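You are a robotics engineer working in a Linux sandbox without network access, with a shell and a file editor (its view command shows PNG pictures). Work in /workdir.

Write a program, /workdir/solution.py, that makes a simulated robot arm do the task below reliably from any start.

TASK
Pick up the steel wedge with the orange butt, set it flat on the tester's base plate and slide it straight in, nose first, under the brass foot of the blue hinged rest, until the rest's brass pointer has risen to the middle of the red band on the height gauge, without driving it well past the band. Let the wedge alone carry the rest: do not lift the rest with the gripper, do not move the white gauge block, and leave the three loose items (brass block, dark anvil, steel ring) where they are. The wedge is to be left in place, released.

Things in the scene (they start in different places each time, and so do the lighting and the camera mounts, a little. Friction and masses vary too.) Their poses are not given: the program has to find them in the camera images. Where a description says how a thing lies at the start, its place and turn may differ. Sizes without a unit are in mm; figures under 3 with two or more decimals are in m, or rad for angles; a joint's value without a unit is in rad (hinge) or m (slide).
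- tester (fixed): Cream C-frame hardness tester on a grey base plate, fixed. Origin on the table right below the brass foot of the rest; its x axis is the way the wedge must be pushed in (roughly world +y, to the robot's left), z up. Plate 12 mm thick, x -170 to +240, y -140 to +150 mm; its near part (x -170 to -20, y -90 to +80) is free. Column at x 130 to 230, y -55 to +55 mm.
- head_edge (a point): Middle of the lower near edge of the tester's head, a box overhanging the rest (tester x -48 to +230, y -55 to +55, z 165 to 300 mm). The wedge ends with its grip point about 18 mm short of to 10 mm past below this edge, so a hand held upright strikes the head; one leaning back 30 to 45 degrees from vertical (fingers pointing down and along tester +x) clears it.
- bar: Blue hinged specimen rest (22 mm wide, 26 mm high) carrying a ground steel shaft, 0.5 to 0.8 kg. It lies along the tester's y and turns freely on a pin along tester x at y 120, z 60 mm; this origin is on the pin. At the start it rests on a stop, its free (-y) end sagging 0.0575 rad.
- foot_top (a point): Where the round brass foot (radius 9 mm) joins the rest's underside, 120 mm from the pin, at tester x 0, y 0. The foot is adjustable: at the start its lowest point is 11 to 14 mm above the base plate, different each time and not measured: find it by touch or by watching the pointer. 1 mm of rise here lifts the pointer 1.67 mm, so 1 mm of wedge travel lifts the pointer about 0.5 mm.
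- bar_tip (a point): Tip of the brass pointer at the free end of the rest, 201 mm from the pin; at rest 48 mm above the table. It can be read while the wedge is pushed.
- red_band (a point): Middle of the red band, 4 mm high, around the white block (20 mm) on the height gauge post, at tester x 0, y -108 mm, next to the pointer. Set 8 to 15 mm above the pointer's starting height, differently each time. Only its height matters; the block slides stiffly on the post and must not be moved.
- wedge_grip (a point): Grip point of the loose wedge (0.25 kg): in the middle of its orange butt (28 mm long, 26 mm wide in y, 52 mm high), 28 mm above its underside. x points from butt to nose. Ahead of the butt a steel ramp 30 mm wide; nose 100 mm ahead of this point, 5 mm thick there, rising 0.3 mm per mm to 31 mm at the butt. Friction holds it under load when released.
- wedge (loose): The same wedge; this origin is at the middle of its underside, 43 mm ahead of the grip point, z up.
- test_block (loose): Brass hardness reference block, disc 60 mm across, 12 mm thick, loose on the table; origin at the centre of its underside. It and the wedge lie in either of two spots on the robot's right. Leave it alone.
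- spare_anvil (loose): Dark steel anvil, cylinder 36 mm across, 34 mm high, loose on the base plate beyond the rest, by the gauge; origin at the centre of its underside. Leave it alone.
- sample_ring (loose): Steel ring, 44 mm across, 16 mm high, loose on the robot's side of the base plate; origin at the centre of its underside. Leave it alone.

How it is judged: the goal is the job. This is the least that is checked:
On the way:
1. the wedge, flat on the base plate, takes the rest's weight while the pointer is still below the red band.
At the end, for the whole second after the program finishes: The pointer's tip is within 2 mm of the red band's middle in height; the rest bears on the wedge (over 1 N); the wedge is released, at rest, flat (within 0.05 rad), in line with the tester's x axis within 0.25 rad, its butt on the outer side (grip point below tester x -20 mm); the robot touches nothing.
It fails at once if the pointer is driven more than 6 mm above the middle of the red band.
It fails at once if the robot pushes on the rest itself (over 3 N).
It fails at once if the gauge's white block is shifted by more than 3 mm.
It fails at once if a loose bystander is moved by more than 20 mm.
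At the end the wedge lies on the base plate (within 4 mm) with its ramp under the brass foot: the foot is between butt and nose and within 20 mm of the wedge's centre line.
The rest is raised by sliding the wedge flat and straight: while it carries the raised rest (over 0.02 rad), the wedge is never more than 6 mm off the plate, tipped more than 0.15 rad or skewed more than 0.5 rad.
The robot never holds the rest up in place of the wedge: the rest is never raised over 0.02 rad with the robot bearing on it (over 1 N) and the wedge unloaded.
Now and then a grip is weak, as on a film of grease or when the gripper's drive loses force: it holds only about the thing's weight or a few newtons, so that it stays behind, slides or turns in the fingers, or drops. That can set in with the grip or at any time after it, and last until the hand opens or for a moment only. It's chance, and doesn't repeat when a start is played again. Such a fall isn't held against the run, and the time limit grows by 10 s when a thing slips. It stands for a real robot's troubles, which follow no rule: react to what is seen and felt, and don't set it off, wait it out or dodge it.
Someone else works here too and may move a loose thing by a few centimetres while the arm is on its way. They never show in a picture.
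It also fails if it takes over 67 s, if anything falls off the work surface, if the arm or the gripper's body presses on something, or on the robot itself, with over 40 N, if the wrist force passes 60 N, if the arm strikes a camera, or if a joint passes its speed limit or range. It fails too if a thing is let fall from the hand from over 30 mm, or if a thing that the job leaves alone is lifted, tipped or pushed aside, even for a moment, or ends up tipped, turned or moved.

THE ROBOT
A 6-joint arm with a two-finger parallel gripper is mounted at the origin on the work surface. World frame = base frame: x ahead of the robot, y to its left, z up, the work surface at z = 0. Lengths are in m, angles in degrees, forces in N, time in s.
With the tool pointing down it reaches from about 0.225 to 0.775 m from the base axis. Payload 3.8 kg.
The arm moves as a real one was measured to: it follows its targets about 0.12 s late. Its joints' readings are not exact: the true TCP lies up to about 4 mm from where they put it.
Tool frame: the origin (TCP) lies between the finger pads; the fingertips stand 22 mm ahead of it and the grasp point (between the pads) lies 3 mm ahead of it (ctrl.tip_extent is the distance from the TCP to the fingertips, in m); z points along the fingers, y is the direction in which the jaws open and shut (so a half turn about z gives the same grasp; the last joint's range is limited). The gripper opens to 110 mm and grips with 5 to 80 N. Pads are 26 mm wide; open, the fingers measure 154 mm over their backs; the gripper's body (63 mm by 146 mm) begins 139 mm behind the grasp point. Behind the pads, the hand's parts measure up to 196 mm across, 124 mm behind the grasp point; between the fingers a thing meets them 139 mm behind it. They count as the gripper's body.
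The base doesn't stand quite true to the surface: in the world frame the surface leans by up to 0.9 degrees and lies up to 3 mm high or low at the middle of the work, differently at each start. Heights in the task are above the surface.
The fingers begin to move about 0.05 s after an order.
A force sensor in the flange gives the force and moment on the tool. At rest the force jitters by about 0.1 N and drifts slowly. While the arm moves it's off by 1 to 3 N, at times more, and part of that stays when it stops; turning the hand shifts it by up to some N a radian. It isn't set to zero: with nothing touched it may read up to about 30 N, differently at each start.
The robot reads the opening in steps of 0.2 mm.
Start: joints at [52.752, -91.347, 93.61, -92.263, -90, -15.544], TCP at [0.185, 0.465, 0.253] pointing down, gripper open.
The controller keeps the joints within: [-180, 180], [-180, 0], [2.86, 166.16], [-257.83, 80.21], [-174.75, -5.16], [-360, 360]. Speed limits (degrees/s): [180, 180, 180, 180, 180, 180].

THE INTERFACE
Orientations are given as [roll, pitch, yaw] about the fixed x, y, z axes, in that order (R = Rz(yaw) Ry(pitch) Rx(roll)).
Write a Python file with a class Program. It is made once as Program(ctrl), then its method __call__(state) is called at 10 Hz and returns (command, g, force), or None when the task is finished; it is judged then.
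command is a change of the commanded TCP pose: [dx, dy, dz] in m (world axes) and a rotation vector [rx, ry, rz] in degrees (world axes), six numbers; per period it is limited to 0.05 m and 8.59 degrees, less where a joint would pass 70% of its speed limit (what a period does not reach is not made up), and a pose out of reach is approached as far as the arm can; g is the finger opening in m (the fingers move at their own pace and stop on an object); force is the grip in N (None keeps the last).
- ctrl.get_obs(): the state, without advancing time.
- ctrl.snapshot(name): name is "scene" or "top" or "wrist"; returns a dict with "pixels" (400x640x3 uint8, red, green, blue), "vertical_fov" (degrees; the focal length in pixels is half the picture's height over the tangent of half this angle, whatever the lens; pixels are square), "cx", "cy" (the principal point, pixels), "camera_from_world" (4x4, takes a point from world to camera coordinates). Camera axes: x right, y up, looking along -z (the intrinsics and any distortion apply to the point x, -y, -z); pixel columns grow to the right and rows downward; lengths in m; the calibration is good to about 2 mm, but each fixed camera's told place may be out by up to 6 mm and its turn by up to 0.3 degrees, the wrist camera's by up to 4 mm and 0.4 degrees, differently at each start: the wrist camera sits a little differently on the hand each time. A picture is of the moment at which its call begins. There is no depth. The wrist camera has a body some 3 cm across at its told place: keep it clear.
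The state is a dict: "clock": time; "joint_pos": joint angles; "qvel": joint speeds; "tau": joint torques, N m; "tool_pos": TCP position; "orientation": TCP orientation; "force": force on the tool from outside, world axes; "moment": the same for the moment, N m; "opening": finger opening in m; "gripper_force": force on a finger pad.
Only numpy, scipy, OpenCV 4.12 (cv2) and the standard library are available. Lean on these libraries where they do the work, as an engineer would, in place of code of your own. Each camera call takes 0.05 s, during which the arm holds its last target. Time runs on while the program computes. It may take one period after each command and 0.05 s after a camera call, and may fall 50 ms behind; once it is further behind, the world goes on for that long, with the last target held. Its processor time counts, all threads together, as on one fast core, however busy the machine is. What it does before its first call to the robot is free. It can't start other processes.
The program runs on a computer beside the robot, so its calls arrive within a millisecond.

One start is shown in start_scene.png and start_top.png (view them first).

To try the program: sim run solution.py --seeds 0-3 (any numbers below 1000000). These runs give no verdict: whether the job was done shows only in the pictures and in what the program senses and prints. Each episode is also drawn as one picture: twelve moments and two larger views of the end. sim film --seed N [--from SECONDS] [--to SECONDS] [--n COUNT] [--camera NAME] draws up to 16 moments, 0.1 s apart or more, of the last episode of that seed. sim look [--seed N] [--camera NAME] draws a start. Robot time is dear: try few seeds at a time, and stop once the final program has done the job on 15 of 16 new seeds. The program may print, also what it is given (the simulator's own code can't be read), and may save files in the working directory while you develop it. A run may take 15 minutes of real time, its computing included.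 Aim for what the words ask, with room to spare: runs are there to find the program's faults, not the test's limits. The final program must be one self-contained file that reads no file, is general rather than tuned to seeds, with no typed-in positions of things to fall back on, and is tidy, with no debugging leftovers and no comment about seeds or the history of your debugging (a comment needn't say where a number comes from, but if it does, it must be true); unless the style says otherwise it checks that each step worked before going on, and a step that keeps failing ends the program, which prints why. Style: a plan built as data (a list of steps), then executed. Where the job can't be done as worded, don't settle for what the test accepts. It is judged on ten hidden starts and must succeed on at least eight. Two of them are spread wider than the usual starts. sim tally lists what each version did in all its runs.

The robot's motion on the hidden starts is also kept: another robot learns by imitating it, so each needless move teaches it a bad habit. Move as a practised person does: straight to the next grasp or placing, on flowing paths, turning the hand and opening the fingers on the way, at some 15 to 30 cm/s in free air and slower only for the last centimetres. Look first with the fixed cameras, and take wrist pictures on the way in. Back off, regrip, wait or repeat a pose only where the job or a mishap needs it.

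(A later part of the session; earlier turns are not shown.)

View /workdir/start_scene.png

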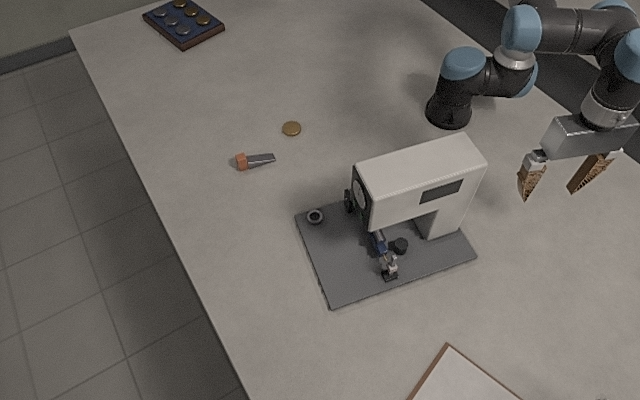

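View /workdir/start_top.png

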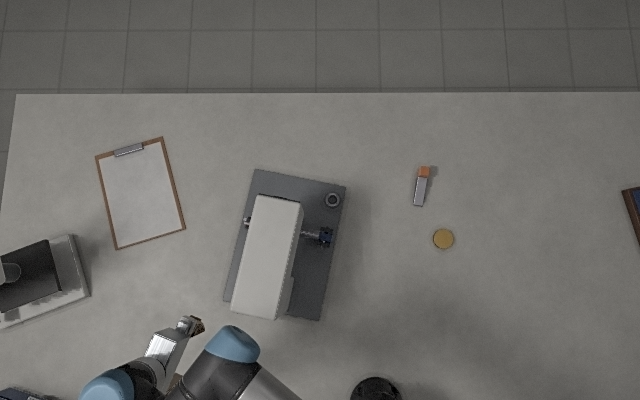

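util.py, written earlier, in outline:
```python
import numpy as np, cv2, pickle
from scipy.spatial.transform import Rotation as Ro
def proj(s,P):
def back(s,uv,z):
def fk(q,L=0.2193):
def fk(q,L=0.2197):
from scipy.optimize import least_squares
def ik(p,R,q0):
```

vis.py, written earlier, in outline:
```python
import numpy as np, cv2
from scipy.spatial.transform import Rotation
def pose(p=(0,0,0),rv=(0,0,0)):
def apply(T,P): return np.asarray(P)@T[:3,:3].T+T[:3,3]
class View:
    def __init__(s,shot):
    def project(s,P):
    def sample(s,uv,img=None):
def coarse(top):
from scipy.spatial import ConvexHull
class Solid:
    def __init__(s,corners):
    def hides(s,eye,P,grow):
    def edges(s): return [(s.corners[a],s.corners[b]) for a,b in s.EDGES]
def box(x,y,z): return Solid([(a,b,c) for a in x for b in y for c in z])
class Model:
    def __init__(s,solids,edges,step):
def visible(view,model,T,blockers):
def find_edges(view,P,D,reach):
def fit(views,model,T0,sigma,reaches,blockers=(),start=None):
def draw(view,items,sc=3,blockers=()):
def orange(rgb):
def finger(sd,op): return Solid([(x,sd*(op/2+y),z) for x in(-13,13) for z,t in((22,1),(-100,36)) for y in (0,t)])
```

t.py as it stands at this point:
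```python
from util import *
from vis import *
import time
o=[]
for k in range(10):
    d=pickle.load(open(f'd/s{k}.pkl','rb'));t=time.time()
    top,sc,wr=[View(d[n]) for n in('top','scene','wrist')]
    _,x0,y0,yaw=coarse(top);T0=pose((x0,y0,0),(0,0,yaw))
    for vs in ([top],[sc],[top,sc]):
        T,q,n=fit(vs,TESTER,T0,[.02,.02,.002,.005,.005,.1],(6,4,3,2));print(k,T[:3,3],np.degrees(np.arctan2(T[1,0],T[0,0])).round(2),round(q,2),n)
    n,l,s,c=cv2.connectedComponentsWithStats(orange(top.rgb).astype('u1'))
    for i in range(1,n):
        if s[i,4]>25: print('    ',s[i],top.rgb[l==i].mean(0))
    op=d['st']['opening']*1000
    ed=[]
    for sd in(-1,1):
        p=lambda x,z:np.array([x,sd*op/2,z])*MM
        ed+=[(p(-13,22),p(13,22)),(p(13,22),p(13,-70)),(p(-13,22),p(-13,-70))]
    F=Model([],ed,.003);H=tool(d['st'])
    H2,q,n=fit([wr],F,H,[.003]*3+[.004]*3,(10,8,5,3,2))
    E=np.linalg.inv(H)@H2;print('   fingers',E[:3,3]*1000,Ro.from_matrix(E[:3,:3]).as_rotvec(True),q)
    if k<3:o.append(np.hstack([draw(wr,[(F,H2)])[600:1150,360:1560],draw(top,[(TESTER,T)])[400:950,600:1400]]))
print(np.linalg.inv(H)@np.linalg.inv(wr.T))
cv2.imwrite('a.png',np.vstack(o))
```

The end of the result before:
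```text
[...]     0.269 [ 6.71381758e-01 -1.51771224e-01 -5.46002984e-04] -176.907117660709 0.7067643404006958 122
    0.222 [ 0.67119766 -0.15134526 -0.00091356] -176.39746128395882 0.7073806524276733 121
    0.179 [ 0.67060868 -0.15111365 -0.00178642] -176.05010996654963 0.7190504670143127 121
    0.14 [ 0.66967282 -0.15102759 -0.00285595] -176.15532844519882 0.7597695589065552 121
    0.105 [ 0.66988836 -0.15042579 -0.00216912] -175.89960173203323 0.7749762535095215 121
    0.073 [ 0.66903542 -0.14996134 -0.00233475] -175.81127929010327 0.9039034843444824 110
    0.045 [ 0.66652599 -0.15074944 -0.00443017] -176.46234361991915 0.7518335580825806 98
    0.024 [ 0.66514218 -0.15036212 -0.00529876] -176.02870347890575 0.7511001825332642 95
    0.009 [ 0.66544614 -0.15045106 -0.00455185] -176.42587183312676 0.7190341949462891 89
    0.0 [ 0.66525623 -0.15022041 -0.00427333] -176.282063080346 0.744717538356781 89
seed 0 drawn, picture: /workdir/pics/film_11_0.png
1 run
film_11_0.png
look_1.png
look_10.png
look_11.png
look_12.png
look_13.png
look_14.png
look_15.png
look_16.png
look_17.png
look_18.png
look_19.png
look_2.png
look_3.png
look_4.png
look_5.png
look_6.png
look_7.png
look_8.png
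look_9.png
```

View /workdir/pics/film_11_0.png

```bash
cd /workdir; cat > t.py <<'E'
from util import *
from vis import *
e=pickle.load(open('e0.pkl','rb'));Te=e['tester'];Ti=np.linalg.inv(Te)
for tag,st,cmd in e['log']:
    print(tag,'%.2f'%st['clock'],(apply(Ti,st['tool_pos'])*1000).round(1),(apply(Ti,cmd[:3,3])*1000).round(1),(st['force']@Te[:3,:3]).round(1),(st['moment']@Te[:3,:3]).round(2),round(st['opening']*1000,1),round(st['gripper_force'],1))
P=[p for p in e['pics'] if p[1]=='wrist'];print([(i,p[0]) for i,p in enumerate(P)])
idx=[1,5,8,11,12,17,19,21,23,25,27,30]
im=[P[i][3]['pixels'][...,::-1] for i in idx]
cv2.imwrite('a.png',np.clip(1.3*np.vstack([np.hstack(im[i:i+3]) for i in range(0,12,3)]),0,255).astype('u1'))
E
python3 t.py
```

View /workdir/a.png

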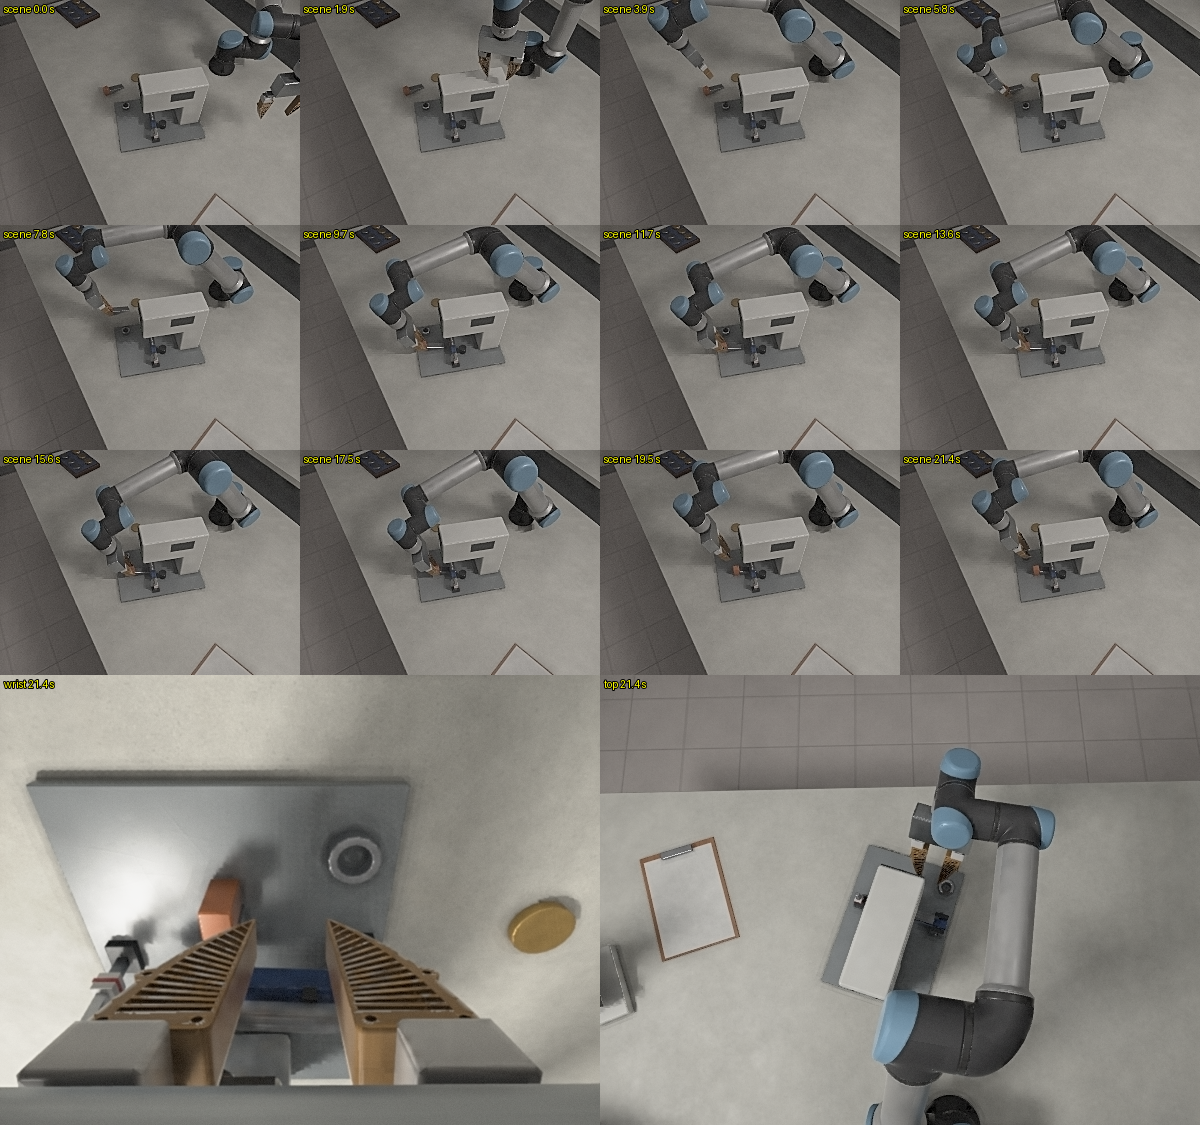

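```text
approach 0.00 [ 468.5 -198.3  252.6] [ 465.9 -196.8  254.5] [ -1.9 -11.3 -16.9] [-0.44 -0.09  0.11] 110.6 0.0
approach 0.33 [ 468.1 -198.   252.9] [ 459.9 -193.3  258.7] [ -1.2 -11.2 -17.1] [-0.45 -0.16  0.1 ] 101.5 0.0
approach 0.43 [ 465.5 -196.5  254.7] [ 449.4 -187.2  266.3] [ -1.1 -11.3 -17.4] [-0.48 -0.17  0.11] 75.2 0.0
approach 0.53 [ 459.6 -193.1  258.9] [ 434.6 -178.5  277. ] [ -0.6 -12.4 -18.7] [-0.53 -0.2   0.12] 70.7 0.0
approach 0.63 [ 449.6 -187.3  266.1] [ 415.7 -167.5  290.5] [ -0.5 -12.4 -18.2] [-0.54 -0.18  0.1 ] 70.1 0.0
approach 0.73 [ 435.1 -179.1  276.4] [ 395.8 -155.9  304.7] [ -0.8 -11.3 -18. ] [-0.58 -0.14  0.1 ] 69.9 0.0
approach 0.83 [ 417.2 -168.8  289.3] [ 376.  -144.3  319. ] [ -0.7 -10.8 -16.9] [-0.57 -0.06  0.11] 69.9 0.0
approach 0.93 [ 397.6 -157.5  303.2] [ 355.6 -132.4  332.1] [ -2.1 -11.1 -18.8] [-0.57 -0.01  0.1 ] 69.9 0.0
approach 1.03 [ 377.8 -146.   317.3] [ 334.2 -119.9  342.8] [ -2.4 -12.3 -16.4] [-0.61  0.03  0.09] 69.9 0.0
approach 1.13 [ 357.3 -134.1  330.2] [ 312.1 -107.   350.9] [ -2.8 -12.5 -17.6] [-0.64  0.05  0.09] 69.9 0.0
approach 1.23 [ 336.1 -121.7  341.1] [289.4 -93.8 356.3] [ -2.7 -11.7 -17.6] [-0.66  0.09  0.09] 69.9 0.0
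approach 1.33 [ 314.1 -108.9  349.4] [266.4 -80.3 359.1] [ -1.9 -11.4 -17.6] [-0.7   0.14  0.08] 69.9 0.0
approach 1.43 [291.6 -95.7 355.2] [243.3 -66.8 359.5] [ -3.9 -10.7 -17.5] [-0.73  0.18  0.08] 69.9 0.0
approach 1.53 [268.7 -82.3 358.3] [220.2 -53.3 359.5] [ -2.4 -11.7 -17.9] [-0.75  0.21  0.08] 69.9 0.0
approach 1.63 [245.7 -68.8 359.3] [197.1 -39.8 359.5] [ -4.2 -11.2 -16.6] [-0.77  0.3   0.08] 69.9 0.0
approach 1.73 [222.6 -55.3 359.5] [174.  -26.3 359.5] [ -4.9 -12.3 -18. ] [-0.81  0.35  0.08] 69.9 0.0
approach 1.83 [199.5 -41.8 359.6] [150.8 -12.8 359.5] [ -4.1 -11.5 -18.1] [-0.83  0.39  0.07] 69.9 0.0
approach 1.93 [176.4 -28.4 359.6] [127.7   0.7 359.5] [ -5.5 -11.7 -17.5] [-0.86  0.43  0.07] 69.9 0.0
approach 2.03 [153.3 -14.8 359.6] [104.6  14.2 359.5] [ -5.6 -11.8 -18. ] [-0.87  0.48  0.07] 69.9 0.0
approach 2.13 [130.2  -1.3 359.7] [ 81.5  27.7 359.5] [ -4.7 -11.1 -17.8] [-0.91  0.54  0.07] 69.9 0.0
approach 2.23 [107.1  12.2 359.7] [ 58.4  41.2 359.5] [ -4.8 -11.3 -18.1] [-0.91  0.58  0.05] 69.9 0.0
approach 2.33 [ 84.   25.7 359.8] [ 35.2  54.7 359.5] [ -5.5 -12.2 -18.6] [-0.92  0.65  0.06] 69.9 0.0
approach 2.43 [ 60.8  39.2 359.8] [ 12.1  68.2 359.5] [ -5.9 -10.9 -19.3] [-0.93  0.68  0.06] 69.9 0.0
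approach 2.53 [ 37.7  52.7 359.8] [-11.   81.7 359.5] [ -3.7  -9.4 -18.1] [-0.93  0.73  0.06] 69.9 0.0
approach 2.63 [ 14.5  66.2 359.9] [-34.1  95.2 359.5] [ -6.4 -10.  -18.7] [-0.95  0.82  0.06] 69.9 0.0
approach 2.73 [ -8.6  79.7 360. ] [-57.2 108.7 359.1] [ -6.9 -10.9 -20.3] [-0.95  0.86  0.04] 69.9 0.0
approach 2.83 [-31.9  93.2 360. ] [-79.9 121.9 354.6] [ -6.6 -10.8 -19. ] [-0.97  0.92  0.04] 69.9 0.0
approach 2.93 [-55.  106.7 359.1] [-101.2  134.3  344.7] [ -7.  -10.6 -18.2] [-0.97  0.97  0.04] 69.9 0.0
approach 3.03 [-77.6 119.9 354.6] [-119.7  145.2  329.7] [ -8.   -9.1 -16.9] [-0.93  1.03  0.05] 69.9 0.0
approach 3.13 [-98.8 132.3 345.1] [-134.9  154.   310.8] [ -7.3  -8.8 -18.4] [-0.88  1.09  0.06] 69.9 0.0
approach 3.23 [-117.4  143.4  330.5] [-144.5  161.5  289.5] [ -8.6  -8.4 -19.3] [-0.88  1.17  0.06] 69.9 0.0
approach 3.38 [-135.   154.2  309. ] [-153.4  167.9  268.1] [ -7.1  -9.3 -18. ] [-0.97  1.04  0.01] 69.9 0.0
approach 3.48 [-143.9  160.5  291.3] [-162.2  173.9  247.3] [ -7.2  -9.7 -19. ] [-0.92  1.14  0.02] 69.9 0.0
approach 3.63 [-154.   168.1  266.9] [-171.1  179.6  227.2] [ -6.6  -8.5 -19.2] [-0.94  1.06 -0.  ] 69.9 0.0
approach 3.73 [-161.7  173.2  249.5] [-179.6  185.1  207.5] [ -7.4  -8.9 -19.1] [-0.94  1.17  0.02] 69.9 0.0
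approach 3.88 [-171.6  179.9  226.1] [-188.1  190.4  188.7] [ -8.   -8.9 -18.2] [-0.94  1.11  0.01] 69.9 0.0
approach 3.98 [-179.1  184.5  209.6] [-196.2  195.5  170.2] [ -6.7  -8.6 -18.2] [-0.93  1.22  0.  ] 69.9 0.0
approach 4.13 [-188.6  190.7  187.7] [-204.2  200.4  152.5] [ -8.1  -7.  -18.2] [-0.94  1.13 -0.  ] 69.9 0.0
approach 4.23 [-195.7  195.   172.1] [-211.8  204.8  135.7] [ -8.   -7.2 -18.7] [-0.9   1.26  0.02] 69.9 0.0
approach 4.38 [-204.6  200.6  151.5] [-216.7  209.   118.6] [ -6.1  -8.5 -18.8] [-0.91  1.19  0.  ] 69.9 0.0
approach 4.48 [-210.9  204.4  137.3] [-217.6  212.4  102.1] [ -7.5  -8.8 -19.3] [-0.9   1.34  0.03] 69.9 0.0
approach 4.63 [-216.3  209.1  117.6] [-215.9  215.2   87.3] [ -8.3  -8.6 -18.6] [-0.9   1.32  0.02] 69.9 0.0
approach 4.73 [-217.3  212.1  103.8] [-211.7  218.1   73.8] [ -8.9  -7.6 -19. ] [-0.9   1.4   0.03] 69.9 0.0
approach 4.88 [-215.4  215.4   86.6] [-207.3  220.1   62.8] [ -8.8  -8.  -18.3] [-0.91  1.38  0.02] 69.9 0.0
approach 4.98 [-212.2  217.7   75.4] [-203.1  221.7   53.2] [ -9.   -7.8 -19.2] [-0.88  1.39  0.04] 69.9 0.0
approach 5.13 [-207.2  220.1   62.4] [-199.7  223.    45.2] [ -7.7  -7.4 -19.7] [-0.88  1.39  0.03] 69.9 0.0
approach 5.23 [-203.7  221.5   54.4] [-196.9  224.1   38.5] [ -8.6  -7.6 -19.5] [-0.89  1.37  0.03] 69.9 0.0
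approach 5.38 [-199.6  223.1   45. ] [-194.7  225.    32.9] [ -8.2  -8.5 -18.8] [-0.88  1.36  0.01] 69.9 0.0
approach 5.48 [-197.3  224.    39.3] [-193.5  225.5   30.1] [ -8.1  -7.6 -19.6] [-0.89  1.38  0.02] 69.9 0.0
close 5.63 [-194.7  225.    33.1] [-193.4  225.5   30. ] [ -7.5  -8.1 -19.5] [-0.9   1.37  0.02] 69.9 0.0
close 5.73 [-193.8  225.3   30.9] [-193.4  225.5   30. ] [ -8.7  -7.7 -19. ] [-0.88  1.38  0.04] 69.9 0.0
close 5.83 [-193.4  225.5   30.1] [-193.4  225.5   30. ] [ -8.1  -8.2 -19.8] [-0.92  1.37  0.03] 69.9 0.0
close 5.98 [-193.4  225.5   30. ] [-193.4  225.5   30. ] [ -8.   -8.1 -19.5] [-0.9   1.38  0.04] 60.8 0.0
close 6.08 [-193.4  225.5   30. ] [-193.4  225.5   30. ] [ -8.4  -8.9 -18.6] [-1.01  1.26 -0.04] 25.1 57.3
close 6.18 [-193.3  225.5   30. ] [-193.4  225.5   30. ] [ -8.1  -8.2 -19.5] [-0.92  1.34  0.03] 24.7 60.0
close 6.28 [-193.4  225.5   30. ] [-193.4  225.5   30. ] [ -7.8  -8.2 -19.7] [-0.93  1.34  0.02] 24.7 60.0
close 6.38 [-193.4  225.5   30. ] [-193.4  225.5   30. ] [ -8.1  -8.3 -19.6] [-0.93  1.33  0.01] 24.7 60.0
close 6.48 [-193.4  225.5   30. ] [-193.4  225.5   30. ] [ -8.1  -8.3 -19.5] [-0.91  1.34  0.03] 24.7 60.0
close 6.58 [-193.4  225.5   30.1] [-193.4  225.5   30. ] [ -8.3  -8.3 -19.4] [-0.9   1.34  0.02] 24.7 60.0
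carry 6.68 [-193.3  225.5   30. ] [-193.4  225.5   32.9] [ -8.4  -8.2 -19.6] [-0.93  1.35  0.04] 24.7 60.0
carry 6.88 [-193.3  225.4   30.4] [-193.4  225.5   41.7] [ -8.1  -8.4 -22.3] [-1.06  1.72  0.03] 24.7 60.0
carry 6.98 [-193.1  225.4   33.4] [-193.4  225.5   56.2] [ -7.7  -8.1 -23.1] [-1.08  1.77  0.02] 24.7 60.0
carry 7.13 [-193.2  225.4   42.9] [-192.6  224.4   73.7] [ -7.3  -8.2 -23.3] [-1.1   1.79  0.01] 24.7 60.0
carry 7.23 [-193.   225.2   55.2] [-188.9  219.5   88.1] [ -7.9  -8.9 -23.6] [-1.06  1.81  0.03] 24.7 60.0
carry 7.38 [-192.1  223.6   74. ] [-182.   210.1   97.2] [ -8.6  -7.4 -23.1] [-0.96  1.86  0.08] 24.7 60.0
carry 7.48 [-188.6  219.    85.6] [-173.2  198.2  102.8] [ -8.7  -7.6 -21.8] [-0.85  1.81  0.08] 24.7 60.0
carry 7.63 [-181.3  208.9   96.9] [-164.3  185.4  108.5] [ -8.6  -6.5 -22.7] [-0.72  1.93  0.09] 24.7 60.0
carry 7.73 [-173.9  198.9  101.9] [-155.8  169.3  113.4] [ -8.2  -7.5 -22.1] [-0.73  1.89  0.05] 24.7 60.0
carry 7.88 [-163.9  184.1  108.5] [-148.8  149.7  116.8] [ -9.1  -5.5 -21.6] [-0.39  2.01  0.12] 24.7 60.0
carry 7.98 [-156.9  170.   112.5] [-143.7  127.9  118.5] [ -8.1  -4.5 -22. ] [-0.36  1.9   0.07] 24.7 60.0
carry 8.13 [-148.9  148.3  116.6] [-140.6  105.5  118.5] [ -9.   -3.3 -22.4] [-0.09  1.97  0.14] 24.7 60.0
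carry 8.23 [-144.7  129.7  117.9] [-138.8   83.6  117.6] [ -8.8  -4.6 -21.1] [-0.24  1.9   0.04] 24.7 60.0
carry 8.38 [-140.8  104.4  118.2] [-137.    62.6  116.6] [ -8.4  -3.5 -21.3] [-0.06  1.93  0.11] 24.7 60.0
carry 8.48 [-139.2   85.7  117.5] [-135.    43.3  112.3] [ -9.   -4.6 -21.3] [-0.29  1.96  0.02] 24.7 60.0
carry 8.63 [-137.    61.7  115.8] [-132.8   27.3  104. ] [ -9.7  -3.1 -22.4] [-0.11  1.94  0.08] 24.7 60.0
carry 8.73 [-135.4   45.6  111.8] [-130.8   15.1   94. ] [-10.2  -6.2 -20.8] [-0.38  1.92 -0.03] 24.7 60.0
carry 8.88 [-132.8   27.   102.9] [-129.     5.1   84.7] [ -9.   -4.9 -21.7] [-0.24  1.91  0.03] 24.7 60.0
carry 8.98 [-131.1   16.6   94.8] [-128.2    0.5   74.7] [ -8.8  -5.1 -21. ] [-0.37  1.92 -0.02] 24.7 60.0
carry 9.13 [-129.     5.5   83.7] [-128.1    0.    66.4] [ -9.2  -5.5 -20.8] [-0.37  1.89 -0.02] 24.7 60.0
carry 9.23 [-128.4    1.6   75.6] [-128.1    0.    60.6] [ -8.5  -6.1 -22.3] [-0.45  1.91 -0.05] 24.7 60.0
carry 9.38 [-128.     0.1   66.1] [-128.1    0.    57.8] [ -9.2  -5.9 -21.9] [-0.37  1.93 -0.02] 24.7 60.0
down 9.48 [-128.     0.    61.4] [-128.1    0.    57.8] [ -9.4  -5.5 -22.3] [-0.35  1.99 -0.01] 24.7 60.0
down 9.58 [-128.     0.    58.4] [-128.1    0.    57.8] [ -8.9  -5.4 -22.3] [-0.33  1.96 -0.02] 24.7 60.0
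down 9.68 [-128.    -0.    57.7] [-128.1    0.    57.8] [ -9.1  -5.1 -21.9] [-0.33  1.95 -0.01] 24.7 60.0
down 9.78 [-128.1    0.    57.6] [-128.1    0.    57.1] [ -9.   -5.  -21.9] [-0.33  1.94 -0.  ] 24.7 60.0
down 9.93 [-128.1   -0.    57.5] [-128.1    0.    56.4] [ -8.8  -5.1 -21.7] [-0.31  1.92 -0.  ] 24.7 60.0
down 10.03 [-128.1    0.    56.9] [-128.1    0.    55.7] [ -8.8  -5.3 -22.1] [-0.33  1.94  0.  ] 24.7 60.0
down 10.13 [-128.1    0.    56.3] [-128.1    0.    55. ] [ -9.3  -5.6 -21.9] [-0.35  1.94 -0.02] 24.7 60.0
down 10.23 [-128.1   -0.    55.6] [-128.1    0.    54.3] [ -9.   -5.4 -21.8] [-0.33  1.95 -0.01] 24.7 60.0
down 10.33 [-128.1    0.    54.8] [-128.1    0.    53.6] [ -9.4  -5.5 -21.9] [-0.34  1.93 -0.01] 24.7 60.0
down 10.43 [-128.1    0.    54.2] [-128.1    0.    52.9] [ -9.3  -5.5 -21.9] [-0.34  1.93 -0.01] 24.7 60.0
down 10.53 [-128.1    0.    53.4] [-128.1    0.    52.2] [ -9.1  -5.7 -21.9] [-0.34  1.94 -0.01] 24.7 60.0
down 10.63 [-128.1    0.    52.7] [-128.1    0.    51.5] [ -9.4  -5.4 -21.5] [-0.35  1.93  0.  ] 24.7 60.0
down 10.73 [-128.1    0.    52. ] [-128.1    0.    50.8] [ -9.1  -5.5 -21.9] [-0.35  1.92 -0.01] 24.7 60.0
down 10.83 [-128.1    0.    51.4] [-128.1    0.    50.1] [ -8.9  -5.5 -21.5] [-0.35  1.94 -0.01] 24.7 60.0
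down 10.93 [-128.1   -0.    50.6] [-128.1    0.    49.4] [ -9.1  -5.6 -22. ] [-0.35  1.93 -0.02] 24.7 60.0
down 11.03 [-128.1    0.    49.9] [-128.1    0.    48.7] [ -9.1  -5.5 -21.9] [-0.36  1.94 -0.02] 24.7 60.0
down 11.13 [-128.1    0.    49.2] [-128.1    0.    48. ] [ -9.   -5.1 -22.1] [-0.34  1.93 -0.02] 24.7 60.0
down 11.23 [-128.1    0.1   48.5] [-128.1    0.    47.3] [ -8.7  -5.7 -22.3] [-0.35  1.93 -0.01] 24.7 60.0
down 11.33 [-128.1   -0.    47.8] [-128.1    0.    46.6] [ -8.5  -5.2 -22.3] [-0.34  1.94 -0.01] 24.7 60.0
down 11.43 [-128.1    0.    47.2] [-128.1    0.    45.9] [ -8.8  -5.7 -22.4] [-0.36  1.94 -0.02] 24.7 60.0
down 11.53 [-128.1   -0.    46.4] [-128.1    0.    45.2] [ -8.7  -5.4 -21.8] [-0.36  1.94 -0.02] 24.7 60.0
down 11.63 [-128.1   -0.    45.7] [-128.1    0.    44.5] [ -8.7  -5.4 -21.5] [-0.35  1.93 -0.02] 24.7 60.0
down 11.73 [-128.1    0.    45. ] [-128.1    0.    43.8] [ -9.5  -5.6 -21.9] [-0.34  1.94 -0.01] 24.7 60.0
down 11.83 [-128.1    0.    44.4] [-128.1    0.    43.1] [ -9.2  -5.6 -21.8] [-0.36  1.89 -0.01] 24.7 60.0
seated 11.93 [-128.1    0.    43.8] [-128.1    0.    43.1] [ -9.3  -5.2 -16.4] [-0.25  1.02  0.04] 24.7 60.0
seated 12.03 [-128.1    0.    43.7] [-128.1    0.    43.1] [ -8.5  -4.5 -13. ] [-0.12  0.33  0.11] 24.7 60.0
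seated 12.13 [-128.1   -0.    43.7] [-128.1    0.    43.1] [ -8.1  -4.5 -12.8] [-0.09  0.23  0.13] 24.7 60.0
seated 12.23 [-128.1    0.    43.7] [-128.1    0.    43.1] [ -8.1  -4.8 -12.6] [-0.09  0.22  0.12] 24.7 60.0
push 12.33 [-128.1    0.    43.7] [-126.1    0.    43.2] [ -8.3  -4.8 -12.4] [-0.09  0.22  0.14] 24.7 60.0
push 12.53 [-128.     0.    43.7] [-124.1    0.    43.3] [-11.8  -5.4 -13.3] [-0.22  1.38  0.08] 24.7 60.0
push 12.68 [-126.3   -0.    43.8] [-122.1    0.    43.4] [-11.1  -5.5 -15. ] [-0.42  1.42 -0.02] 24.7 60.0
push 12.83 [-124.3   -0.1   43.8] [-120.1    0.    43.5] [-11.1  -5.8 -15.3] [-0.43  1.46 -0.02] 24.7 60.0
push 12.98 [-122.3   -0.    43.8] [-118.1    0.    43.5] [-11.   -5.3 -16. ] [-0.4   1.5  -0.02] 24.7 60.0
push 13.13 [-120.2   -0.    43.8] [-116.1    0.    43.6] [-10.6  -5.6 -16.3] [-0.41  1.54 -0.03] 24.7 60.0
push 13.33 [-118.1   -0.    43.8] [-114.1    0.    43.6] [-10.2  -5.2 -17.3] [-0.4   1.55 -0.02] 24.7 60.0
push 13.48 [-116.2   -0.    43.8] [-112.1    0.    43.6] [ -9.5  -5.7 -17.7] [-0.39  1.56 -0.01] 24.7 60.0
push 13.63 [-114.2   -0.    43.9] [-110.1    0.    43.7] [-10.3  -5.2 -18.2] [-0.38  1.6  -0.01] 24.7 60.0
push 13.78 [-112.1   -0.    43.9] [-108.1    0.    43.7] [-10.5  -5.8 -18. ] [-0.41  1.62 -0.01] 24.7 60.0
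push 13.93 [-110.1   -0.1   43.8] [-106.1    0.    43.7] [ -9.8  -5.6 -18. ] [-0.38  1.6  -0.01] 24.7 60.0
push 14.13 [-108.    -0.    43.8] [-104.1    0.    43.7] [-10.1  -5.9 -18.5] [-0.4   1.63 -0.02] 24.7 60.0
push 14.28 [-106.1   -0.    43.8] [-102.1    0.    43.7] [ -9.9  -5.6 -18.6] [-0.39  1.64 -0.02] 24.7 60.0
push 14.43 [-104.1   -0.    43.9] [-100.1    0.    43.7] [-10.4  -5.1 -19.3] [-0.37  1.65 -0.01] 24.7 60.0
push 14.58 [-102.1    0.    43.8] [-98.1   0.   43.7] [-10.3  -5.6 -19.3] [-0.38  1.65 -0.02] 24.7 60.0
push 14.73 [-100.1   -0.    43.8] [-96.1   0.   43.7] [-10.2  -5.5 -18.9] [-0.39  1.65 -0.02] 24.7 60.0
push 14.93 [-97.9  -0.   43.8] [-94.1   0.   43.7] [-10.5  -5.5 -18.9] [-0.38  1.65 -0.02] 24.7 60.0
push 15.08 [-96.1  -0.   43.8] [-92.1   0.   43.7] [ -9.7  -5.7 -18.6] [-0.38  1.63 -0.02] 24.7 60.0
push 15.23 [-94.1  -0.   43.8] [-90.1   0.   43.7] [-10.4  -5.2 -18.8] [-0.36  1.65 -0.01] 24.7 60.0
push 15.38 [-92.1  -0.   43.8] [-88.1   0.   43.7] [-10.   -4.9 -19.1] [-0.37  1.65 -0.  ] 24.7 60.0
push 15.53 [-90.1  -0.   43.8] [-86.1   0.   43.7] [ -9.9  -5.1 -19.3] [-0.38  1.66  0.  ] 24.7 60.0
push 15.73 [-88.   -0.   43.8] [-84.1   0.   43.7] [-11.   -6.1 -18.9] [-0.39  1.69 -0.02] 24.7 60.0
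push 15.88 [-86.1  -0.   43.8] [-82.1   0.   43.7] [-10.2  -5.9 -19.1] [-0.4   1.66 -0.02] 24.7 60.0
push 16.03 [-84.1  -0.1  43.8] [-80.1   0.   43.7] [-10.4  -5.8 -18.9] [-0.39  1.66 -0.02] 24.7 60.0
push 16.18 [-82.1  -0.   43.8] [-78.1   0.   43.7] [-10.1  -5.5 -19. ] [-0.39  1.67 -0.01] 24.7 60.0
push 16.33 [-80.1  -0.   43.8] [-76.1   0.   43.7] [ -9.7  -5.5 -18.6] [-0.37  1.64 -0.01] 24.7 60.0
push 16.53 [-78.   -0.   43.8] [-74.1   0.   43.7] [-10.1  -5.7 -19. ] [-0.39  1.69 -0.01] 24.7 60.0
push 16.68 [-76.1  -0.   43.8] [-72.1   0.   43.7] [ -9.5  -5.8 -19.4] [-0.39  1.66 -0.01] 24.7 60.0
push 16.83 [-74.1  -0.   43.8] [-70.1   0.   43.7] [-10.1  -5.8 -19.4] [-0.38  1.66 -0.02] 24.7 60.0
push 16.98 [-72.1  -0.   43.8] [-68.1   0.   43.7] [-10.6  -5.5 -18.9] [-0.37  1.68  0.  ] 24.7 60.0
push 17.13 [-70.1  -0.   43.8] [-66.1   0.   43.7] [-10.1  -5.7 -18.4] [-0.37  1.66 -0.01] 24.7 60.0
open 17.33 [-68.4  -0.   43.8] [-66.1   0.   43.7] [-14.   -5.6 -20.4] [-0.45  2.94 -0.04] 24.7 60.0
open 17.43 [-67.2   0.   43.8] [-66.1   0.   43.7] [-13.5  -5.  -20.8] [-0.4   2.84 -0.02] 24.7 60.0
open 17.53 [-66.8   0.   43.8] [-66.1   0.   43.7] [-13.6  -4.8 -21.2] [-0.41  2.87 -0.01] 24.7 60.0
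open 17.63 [-66.7   0.   43.8] [-66.1   0.   43.7] [-13.5  -5.  -21. ] [-0.43  2.84 -0.01] 24.7 60.0
open 17.78 [-66.4   0.   43.8] [-66.1   0.   43.7] [ -9.1  -5.1 -19.9] [-0.35  1.56 -0.01] 33.8 0.0
open 17.88 [-66.1   0.   43.7] [-66.1   0.   43.7] [ -9.   -5.3 -20. ] [-0.34  1.57 -0.01] 43.7 0.0
open 17.98 [-66.1  -0.   43.7] [-66.1   0.   43.7] [ -9.1  -5.3 -20.1] [-0.34  1.57 -0.01] 44.8 0.0
open 18.08 [-66.1   0.   43.7] [-66.1   0.   43.7] [ -9.2  -5.3 -20.2] [-0.34  1.57  0.  ] 45.0 0.0
retreat 18.18 [-66.1  -0.   43.7] [-67.2   0.   46.4] [ -9.3  -5.3 -20. ] [-0.33  1.57 -0.01] 45.0 0.0
retreat 18.38 [-66.2   0.   44.2] [-70.5   0.   54.5] [ -9.3  -5.9 -19.8] [-0.33  1.57 -0.01] 45.0 0.0
retreat 18.48 [-67.4   0.   47.2] [-74.9   0.   65.3] [ -9.   -5.3 -20.9] [-0.36  1.56  0.  ] 45.0 0.0
retreat 18.63 [-70.8  -0.   55.5] [-79.6   1.1  77.1] [ -8.1  -6.  -21.6] [-0.36  1.56 -0.02] 45.0 0.0
retreat 18.73 [-74.5   0.2  64.6] [-84.4   6.   89.1] [ -8.5  -6.  -20.1] [-0.37  1.56 -0.02] 45.0 0.0
retreat 18.88 [-79.9   1.8  77.8] [-88.4  15.1  99.7] [ -9.2  -6.6 -20.6] [-0.42  1.58 -0.03] 45.0 0.0
retreat 18.98 [-83.8   6.3  87.8] [-91.6  26.9 108. ] [ -9.   -6.1 -20.5] [-0.46  1.57 -0.06] 45.0 0.0
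retreat 19.13 [-88.6  16.1  99.9] [-94.6  39.  116.1] [ -8.7  -6.1 -20.4] [-0.5   1.56 -0.07] 45.0 0.0
retreat 19.23 [-91.3  26.  107.2] [-97.5  50.4 123.7] [ -7.8  -6.2 -19.5] [-0.39  1.57 -0.03] 45.0 0.0
retreat 19.38 [-94.8  39.5 116.5] [-99.2  57.6 128.4] [ -8.5  -6.4 -20.7] [-0.46  1.55 -0.06] 45.0 0.0
retreat 19.48 [-97.1  48.7 122.6] [-99.9  60.  130.1] [ -8.7  -5.3 -19.7] [-0.3   1.56  0.01] 45.0 0.0
retreat 19.63 [-99.2  57.1 128.2] [-99.9  60.  130.1] [ -8.8  -6.3 -19.4] [-0.33  1.56 -0.01] 45.0 0.0
retreat 19.73 [-99.7  59.3 129.6] [-99.9  60.  130.1] [ -9.   -5.6 -19. ] [-0.31  1.56  0.01] 45.0 0.0
retreat 19.83 [-99.9  59.9 130. ] [-99.9  60.  130.1] [ -9.   -5.8 -19.7] [-0.33  1.56 -0.01] 45.0 0.0
retreat 19.93 [-99.8  59.9 130.1] [-99.9  60.  130.1] [ -8.8  -6.  -19.9] [-0.34  1.56 -0.01] 45.0 0.0
[(0, 'start'), (1, 'approach'), (2, 'approach'), (3, 'approach'), (4, 'approach'), (5, 'approach'), (6, 'approach'), (7, 'approach'), (8, 'approach'), (9, 'approach'), (10, 'approach'), (11, 'close'), (12, 'close'), (13, 'carry'), (14, 'carry'), (15, 'carry'), (16, 'carry'), (17, 'carry'), (18, 'carry'), (19, 'carry'), (20, 'carry'), (21, 'carry'), (22, 'carry'), (23, 'carry'), (24, 'down'), (25, 'push'), (26, 'push'), (27, 'push'), (28, 'push'), (29, 'push'), (30, 'push'), (31, 'push'), (32, 'push'), (33, 'push'), (34, 'push'), (35, 'push'), (36, 'push'), (37, 'push'), (38, 'push'), (39, 'push'), (40, 'push'), (41, 'push'), (42, 'push'), (43, 'push'), (44, 'push'), (45, 'push'), (46, 'push'), (47, 'push'), (48, 'push'), (49, 'push'), (50, 'push'), (51, 'push'), (52, 'push'), (53, 'push'), (54, 'push'), (55, 'push'), (56, 'open'), (57, 'open'), (58, 'retreat'), (59, 'retreat'), (60, 'retreat'), (61, 'retreat'), (62, 'retreat'), (63, 'retreat'), (64, 'retreat')]
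```

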